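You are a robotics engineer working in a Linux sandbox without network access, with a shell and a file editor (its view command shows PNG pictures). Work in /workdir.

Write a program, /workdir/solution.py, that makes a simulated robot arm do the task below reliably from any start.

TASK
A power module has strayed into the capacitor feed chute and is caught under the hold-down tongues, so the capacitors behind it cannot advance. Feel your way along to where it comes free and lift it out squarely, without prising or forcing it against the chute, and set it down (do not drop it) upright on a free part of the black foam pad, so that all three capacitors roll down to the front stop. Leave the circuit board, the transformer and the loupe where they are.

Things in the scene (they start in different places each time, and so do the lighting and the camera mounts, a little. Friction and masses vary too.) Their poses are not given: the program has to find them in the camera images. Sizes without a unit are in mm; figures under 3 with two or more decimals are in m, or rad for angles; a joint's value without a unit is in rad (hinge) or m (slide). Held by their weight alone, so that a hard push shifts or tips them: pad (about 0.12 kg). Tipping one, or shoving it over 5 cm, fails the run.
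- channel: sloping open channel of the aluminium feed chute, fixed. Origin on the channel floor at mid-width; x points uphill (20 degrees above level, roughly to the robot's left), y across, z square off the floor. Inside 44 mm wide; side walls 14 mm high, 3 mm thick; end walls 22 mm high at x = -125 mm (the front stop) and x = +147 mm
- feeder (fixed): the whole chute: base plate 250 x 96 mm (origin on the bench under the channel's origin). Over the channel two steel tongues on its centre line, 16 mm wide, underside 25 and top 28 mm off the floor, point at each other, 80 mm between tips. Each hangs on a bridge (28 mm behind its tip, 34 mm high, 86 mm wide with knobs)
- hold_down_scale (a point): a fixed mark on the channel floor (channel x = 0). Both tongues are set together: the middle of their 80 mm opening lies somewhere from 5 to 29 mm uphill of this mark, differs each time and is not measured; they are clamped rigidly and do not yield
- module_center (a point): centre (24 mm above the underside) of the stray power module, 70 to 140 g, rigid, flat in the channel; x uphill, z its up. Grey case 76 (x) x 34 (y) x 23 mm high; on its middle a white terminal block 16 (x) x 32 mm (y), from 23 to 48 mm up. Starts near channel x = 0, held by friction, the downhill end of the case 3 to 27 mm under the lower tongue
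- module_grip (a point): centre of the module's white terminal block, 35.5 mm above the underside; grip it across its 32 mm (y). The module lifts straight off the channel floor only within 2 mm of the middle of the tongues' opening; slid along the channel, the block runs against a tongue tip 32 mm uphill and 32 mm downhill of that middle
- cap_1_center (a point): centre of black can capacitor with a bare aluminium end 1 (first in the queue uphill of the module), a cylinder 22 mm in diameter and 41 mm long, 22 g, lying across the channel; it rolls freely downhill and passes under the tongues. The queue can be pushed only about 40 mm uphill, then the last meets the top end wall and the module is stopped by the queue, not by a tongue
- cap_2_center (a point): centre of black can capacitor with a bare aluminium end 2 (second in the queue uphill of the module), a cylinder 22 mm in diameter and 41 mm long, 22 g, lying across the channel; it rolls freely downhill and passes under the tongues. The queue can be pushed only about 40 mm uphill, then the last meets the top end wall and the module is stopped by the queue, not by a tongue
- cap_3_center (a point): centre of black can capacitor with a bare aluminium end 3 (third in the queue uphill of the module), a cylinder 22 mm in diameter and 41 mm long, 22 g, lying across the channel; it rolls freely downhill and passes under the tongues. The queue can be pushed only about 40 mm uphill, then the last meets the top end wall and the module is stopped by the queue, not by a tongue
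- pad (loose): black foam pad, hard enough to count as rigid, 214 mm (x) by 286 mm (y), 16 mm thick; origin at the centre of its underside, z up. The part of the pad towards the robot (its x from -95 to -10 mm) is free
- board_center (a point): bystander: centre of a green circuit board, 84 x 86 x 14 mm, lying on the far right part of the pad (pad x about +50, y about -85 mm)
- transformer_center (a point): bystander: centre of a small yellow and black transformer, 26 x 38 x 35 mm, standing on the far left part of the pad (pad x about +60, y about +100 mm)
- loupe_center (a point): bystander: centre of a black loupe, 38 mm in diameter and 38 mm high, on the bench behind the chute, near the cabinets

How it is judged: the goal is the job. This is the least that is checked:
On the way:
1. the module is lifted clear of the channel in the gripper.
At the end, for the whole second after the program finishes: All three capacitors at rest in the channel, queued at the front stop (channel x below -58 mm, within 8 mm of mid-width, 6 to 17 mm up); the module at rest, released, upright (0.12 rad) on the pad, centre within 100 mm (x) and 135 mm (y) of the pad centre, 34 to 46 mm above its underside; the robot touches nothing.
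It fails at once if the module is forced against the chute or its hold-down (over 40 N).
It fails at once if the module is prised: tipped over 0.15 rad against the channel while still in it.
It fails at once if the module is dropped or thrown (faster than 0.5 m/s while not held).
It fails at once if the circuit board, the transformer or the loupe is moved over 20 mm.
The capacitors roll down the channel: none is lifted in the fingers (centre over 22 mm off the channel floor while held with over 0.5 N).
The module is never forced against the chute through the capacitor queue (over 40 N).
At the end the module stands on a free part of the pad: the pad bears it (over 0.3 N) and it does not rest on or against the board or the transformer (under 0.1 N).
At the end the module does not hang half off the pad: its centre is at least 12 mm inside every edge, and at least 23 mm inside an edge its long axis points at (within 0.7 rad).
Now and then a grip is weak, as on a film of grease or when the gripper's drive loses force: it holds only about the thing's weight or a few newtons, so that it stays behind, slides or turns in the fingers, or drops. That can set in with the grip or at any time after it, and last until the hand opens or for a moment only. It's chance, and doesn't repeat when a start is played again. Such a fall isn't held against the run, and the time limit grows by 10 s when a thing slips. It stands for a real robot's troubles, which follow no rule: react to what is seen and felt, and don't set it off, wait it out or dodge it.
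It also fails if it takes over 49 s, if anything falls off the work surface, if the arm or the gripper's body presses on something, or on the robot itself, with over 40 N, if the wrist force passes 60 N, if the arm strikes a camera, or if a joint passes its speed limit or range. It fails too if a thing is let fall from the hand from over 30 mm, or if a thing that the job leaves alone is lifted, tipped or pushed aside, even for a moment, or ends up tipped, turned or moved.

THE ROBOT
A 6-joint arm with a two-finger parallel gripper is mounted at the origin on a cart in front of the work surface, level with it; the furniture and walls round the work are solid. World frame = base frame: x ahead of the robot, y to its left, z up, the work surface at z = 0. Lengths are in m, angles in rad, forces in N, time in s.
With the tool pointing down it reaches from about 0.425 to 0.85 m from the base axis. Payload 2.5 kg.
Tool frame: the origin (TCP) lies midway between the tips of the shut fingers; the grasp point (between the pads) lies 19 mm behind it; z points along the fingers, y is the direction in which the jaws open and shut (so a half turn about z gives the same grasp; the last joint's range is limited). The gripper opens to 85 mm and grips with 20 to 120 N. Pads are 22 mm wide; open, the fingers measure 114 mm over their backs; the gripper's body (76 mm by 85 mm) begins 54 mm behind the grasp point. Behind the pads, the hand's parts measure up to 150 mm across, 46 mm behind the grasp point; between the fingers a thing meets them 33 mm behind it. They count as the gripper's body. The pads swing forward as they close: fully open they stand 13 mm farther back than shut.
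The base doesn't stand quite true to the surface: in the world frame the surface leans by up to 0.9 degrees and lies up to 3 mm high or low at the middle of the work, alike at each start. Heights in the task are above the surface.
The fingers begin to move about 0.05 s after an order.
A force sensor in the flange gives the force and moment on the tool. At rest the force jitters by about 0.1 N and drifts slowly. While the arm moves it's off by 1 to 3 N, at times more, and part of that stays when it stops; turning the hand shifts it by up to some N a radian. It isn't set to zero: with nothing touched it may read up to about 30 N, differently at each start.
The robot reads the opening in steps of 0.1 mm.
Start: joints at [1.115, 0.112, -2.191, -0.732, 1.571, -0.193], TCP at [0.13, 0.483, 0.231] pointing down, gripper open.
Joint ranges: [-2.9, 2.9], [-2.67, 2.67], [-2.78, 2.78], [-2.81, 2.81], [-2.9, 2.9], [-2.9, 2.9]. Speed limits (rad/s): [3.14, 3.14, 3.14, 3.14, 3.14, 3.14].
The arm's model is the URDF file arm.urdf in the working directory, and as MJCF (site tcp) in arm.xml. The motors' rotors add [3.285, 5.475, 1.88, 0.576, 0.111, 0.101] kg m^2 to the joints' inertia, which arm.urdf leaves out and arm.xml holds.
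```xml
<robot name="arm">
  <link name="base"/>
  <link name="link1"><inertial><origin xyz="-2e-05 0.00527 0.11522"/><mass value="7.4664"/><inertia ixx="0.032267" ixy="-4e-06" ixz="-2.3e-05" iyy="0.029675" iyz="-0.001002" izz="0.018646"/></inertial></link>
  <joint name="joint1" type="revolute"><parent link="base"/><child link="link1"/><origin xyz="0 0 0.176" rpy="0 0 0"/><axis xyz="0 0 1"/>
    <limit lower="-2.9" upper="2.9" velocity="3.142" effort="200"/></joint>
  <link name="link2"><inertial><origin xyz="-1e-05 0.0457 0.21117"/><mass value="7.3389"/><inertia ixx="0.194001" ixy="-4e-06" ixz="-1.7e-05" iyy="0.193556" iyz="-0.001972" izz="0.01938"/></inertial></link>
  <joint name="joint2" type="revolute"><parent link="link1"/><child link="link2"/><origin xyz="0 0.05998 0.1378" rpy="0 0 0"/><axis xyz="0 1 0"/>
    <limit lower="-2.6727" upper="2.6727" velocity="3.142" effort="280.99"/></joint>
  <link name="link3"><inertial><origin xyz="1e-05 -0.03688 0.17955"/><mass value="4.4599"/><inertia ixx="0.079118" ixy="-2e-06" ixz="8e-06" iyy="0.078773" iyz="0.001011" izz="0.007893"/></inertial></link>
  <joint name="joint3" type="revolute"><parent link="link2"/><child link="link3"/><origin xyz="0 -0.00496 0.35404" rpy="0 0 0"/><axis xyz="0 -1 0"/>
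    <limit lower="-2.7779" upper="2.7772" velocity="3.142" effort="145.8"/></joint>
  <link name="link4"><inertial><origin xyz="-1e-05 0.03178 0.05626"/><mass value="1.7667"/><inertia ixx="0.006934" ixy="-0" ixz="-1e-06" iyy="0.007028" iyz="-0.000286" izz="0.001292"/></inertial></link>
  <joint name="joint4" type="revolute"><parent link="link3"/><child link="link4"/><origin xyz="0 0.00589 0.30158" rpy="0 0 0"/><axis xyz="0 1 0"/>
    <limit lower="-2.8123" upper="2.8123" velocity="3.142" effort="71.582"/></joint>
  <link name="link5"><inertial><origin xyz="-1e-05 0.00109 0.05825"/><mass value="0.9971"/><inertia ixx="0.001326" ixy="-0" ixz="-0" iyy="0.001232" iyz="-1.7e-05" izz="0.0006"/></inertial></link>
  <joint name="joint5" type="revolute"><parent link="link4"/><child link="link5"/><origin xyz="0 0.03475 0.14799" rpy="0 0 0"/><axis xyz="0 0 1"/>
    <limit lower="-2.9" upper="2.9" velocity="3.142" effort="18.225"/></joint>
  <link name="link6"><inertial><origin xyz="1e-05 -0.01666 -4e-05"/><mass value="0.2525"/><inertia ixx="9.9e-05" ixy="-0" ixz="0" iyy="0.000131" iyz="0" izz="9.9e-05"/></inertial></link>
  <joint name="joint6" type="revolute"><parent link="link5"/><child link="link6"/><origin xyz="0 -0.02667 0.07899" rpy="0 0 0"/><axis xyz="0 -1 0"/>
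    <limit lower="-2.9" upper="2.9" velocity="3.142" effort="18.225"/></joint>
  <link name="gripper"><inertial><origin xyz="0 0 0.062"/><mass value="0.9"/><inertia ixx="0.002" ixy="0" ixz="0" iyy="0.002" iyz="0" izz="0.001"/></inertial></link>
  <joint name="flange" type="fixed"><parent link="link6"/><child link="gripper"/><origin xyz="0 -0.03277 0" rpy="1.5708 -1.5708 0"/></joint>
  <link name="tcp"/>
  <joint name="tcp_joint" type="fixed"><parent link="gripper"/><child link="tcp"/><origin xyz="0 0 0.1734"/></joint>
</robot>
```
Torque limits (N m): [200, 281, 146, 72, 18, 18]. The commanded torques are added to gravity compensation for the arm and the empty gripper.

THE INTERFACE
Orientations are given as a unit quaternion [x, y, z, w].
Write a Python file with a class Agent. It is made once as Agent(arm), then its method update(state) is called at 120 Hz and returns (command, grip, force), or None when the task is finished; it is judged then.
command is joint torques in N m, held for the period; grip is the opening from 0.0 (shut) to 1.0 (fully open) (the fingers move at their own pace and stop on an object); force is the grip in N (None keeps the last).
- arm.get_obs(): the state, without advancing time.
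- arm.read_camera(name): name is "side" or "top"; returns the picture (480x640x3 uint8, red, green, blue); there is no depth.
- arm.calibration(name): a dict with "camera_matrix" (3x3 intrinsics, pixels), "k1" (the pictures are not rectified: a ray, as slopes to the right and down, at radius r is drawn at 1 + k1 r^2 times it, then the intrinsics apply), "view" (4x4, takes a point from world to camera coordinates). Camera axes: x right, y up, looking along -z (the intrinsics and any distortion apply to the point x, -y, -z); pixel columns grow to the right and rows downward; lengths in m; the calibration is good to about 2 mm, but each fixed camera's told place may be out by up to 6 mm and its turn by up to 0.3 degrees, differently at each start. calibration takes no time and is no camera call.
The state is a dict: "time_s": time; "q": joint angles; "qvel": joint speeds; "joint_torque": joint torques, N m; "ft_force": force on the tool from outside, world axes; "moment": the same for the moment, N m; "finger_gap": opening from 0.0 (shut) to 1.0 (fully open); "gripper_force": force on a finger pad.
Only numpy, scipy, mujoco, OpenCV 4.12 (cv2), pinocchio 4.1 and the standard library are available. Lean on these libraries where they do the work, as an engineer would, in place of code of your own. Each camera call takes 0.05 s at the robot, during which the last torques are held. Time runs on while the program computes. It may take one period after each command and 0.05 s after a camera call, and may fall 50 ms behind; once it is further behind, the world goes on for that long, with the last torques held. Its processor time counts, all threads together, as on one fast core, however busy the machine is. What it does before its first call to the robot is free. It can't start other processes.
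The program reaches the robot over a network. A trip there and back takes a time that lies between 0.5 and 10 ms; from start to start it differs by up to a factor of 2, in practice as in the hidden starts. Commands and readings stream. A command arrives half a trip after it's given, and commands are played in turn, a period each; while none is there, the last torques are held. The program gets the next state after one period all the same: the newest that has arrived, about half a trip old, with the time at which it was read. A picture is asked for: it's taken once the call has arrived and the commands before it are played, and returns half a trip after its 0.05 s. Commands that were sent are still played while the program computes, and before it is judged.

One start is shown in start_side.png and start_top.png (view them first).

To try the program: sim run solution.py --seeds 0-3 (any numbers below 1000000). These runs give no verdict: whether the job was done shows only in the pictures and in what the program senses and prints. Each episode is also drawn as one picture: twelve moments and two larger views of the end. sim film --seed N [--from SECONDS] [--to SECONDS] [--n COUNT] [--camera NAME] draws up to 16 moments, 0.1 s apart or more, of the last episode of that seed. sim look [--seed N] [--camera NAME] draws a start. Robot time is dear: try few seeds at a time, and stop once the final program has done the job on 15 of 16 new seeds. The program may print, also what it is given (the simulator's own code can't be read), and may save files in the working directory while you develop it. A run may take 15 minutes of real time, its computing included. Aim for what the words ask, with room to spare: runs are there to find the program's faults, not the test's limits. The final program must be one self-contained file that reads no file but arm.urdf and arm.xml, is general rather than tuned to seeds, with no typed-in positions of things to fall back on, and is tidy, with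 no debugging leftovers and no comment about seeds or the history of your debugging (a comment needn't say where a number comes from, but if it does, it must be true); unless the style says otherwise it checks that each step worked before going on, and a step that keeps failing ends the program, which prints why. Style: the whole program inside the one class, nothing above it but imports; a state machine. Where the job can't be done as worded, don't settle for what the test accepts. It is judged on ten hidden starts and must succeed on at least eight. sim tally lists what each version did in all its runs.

View /workdir/start_side.png

View /workdir/start_top.png

```bash
cd /workdir; ls -la; cat arm.xml; sim --help; nproc
```

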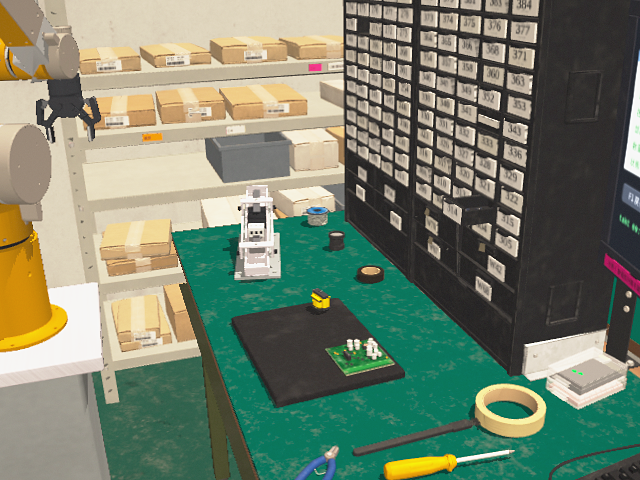

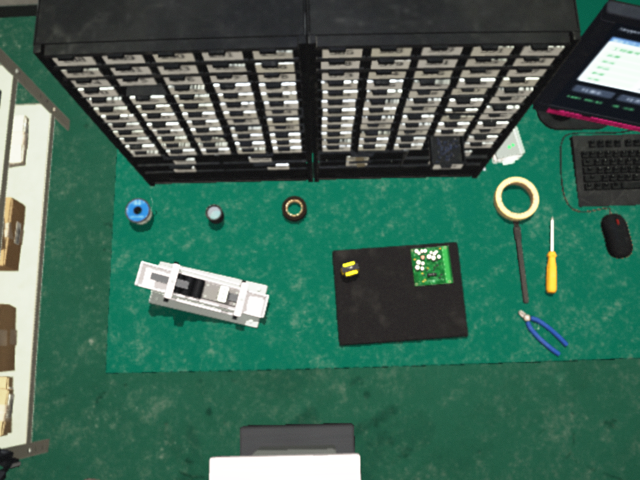

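```text
total 956
drwxr-xr-x  3 agent agent   4096 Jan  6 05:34 .
drwxr-xr-x 23 root  root    4096 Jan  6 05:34 ..
-rw-r--r--  1 agent agent   3065 Jan  1  1970 arm.urdf
-rw-r--r--  1 agent agent   2103 Jan  1  1970 arm.xml
drwxr-xr-x  2 agent agent   4096 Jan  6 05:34 pics
-rw-r--r--  1 agent agent 499047 Jan  1  1970 start_side.png
-rw-r--r--  1 agent agent 457639 Jan  1  1970 start_top.png
<mujoco model="arm">
  <compiler angle="radian" eulerseq="XYZ"/>
  <worldbody>
    <body name="link1" pos="0 0 0.176" euler="0 0 0">
      <joint name="joint1" axis="0 0 1" range="-2.9 2.9" armature="3.28"/>
      <inertial pos="-2e-05 0.00527 0.11522" mass="7.4664" fullinertia="0.032267 0.029675 0.018646 -4e-06 -2.3e-05 -0.001002"/>
      <body name="link2" pos="0 0.05998 0.1378" euler="0 0 0">
        <joint name="joint2" axis="0 1 0" range="-2.6727 2.6727" armature="5.47"/>
        <inertial pos="-1e-05 0.0457 0.21117" mass="7.3389" fullinertia="0.194001 0.193556 0.01938 -4e-06 -1.7e-05 -0.001972"/>
        <body name="link3" pos="0 -0.00496 0.35404" euler="0 0 0">
          <joint name="joint3" axis="0 -1 0" range="-2.7779 2.7772" armature="1.88"/>
          <inertial pos="1e-05 -0.03688 0.17955" mass="4.4599" fullinertia="0.079118 0.078773 0.007893 -2e-06 8e-06 0.001011"/>
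          <body name="link4" pos="0 0.00589 0.30158" euler="0 0 0">
            <joint name="joint4" axis="0 1 0" range="-2.8123 2.8123" armature="0.576"/>
            <inertial pos="-1e-05 0.03178 0.05626" mass="1.7667" fullinertia="0.006934 0.007028 0.001292 -0 -1e-06 -0.000286"/>
            <body name="link5" pos="0 0.03475 0.14799" euler="0 0 0">
              <joint name="joint5" axis="0 0 1" range="-2.9 2.9" armature="0.111"/>
              <inertial pos="-1e-05 0.00109 0.05825" mass="0.9971" fullinertia="0.001326 0.001232 0.0006 -0 -0 -1.7e-05"/>
              <body name="link6" pos="0 -0.02667 0.07899" euler="0 0 0">
                <joint name="joint6" axis="0 -1 0" range="-2.9 2.9" armature="0.101"/>
                <inertial pos="1e-05 -0.01666 -4e-05" mass="0.2525" fullinertia="9.9e-05 0.000131 9.9e-05 -0 0 0"/>
                <body name="gripper" pos="0 -0.03277 0" euler="1.5708 -1.5708 0">
                  <inertial pos="0 0 0.062" mass="0.9" diaginertia="0.002 0.002 0.001"/>
                  <site name="tcp" pos="0 0 0.1734"/>
                </body>
              </body>
            </body>
          </body>
        </body>
      </body>
    </body>
  </worldbody>
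</mujoco>usage: sim [-h] {run,look,film,tally} ...

positional arguments:
  {run,look,film,tally}

options:
  -h, --help            show this help message and exit
4
```

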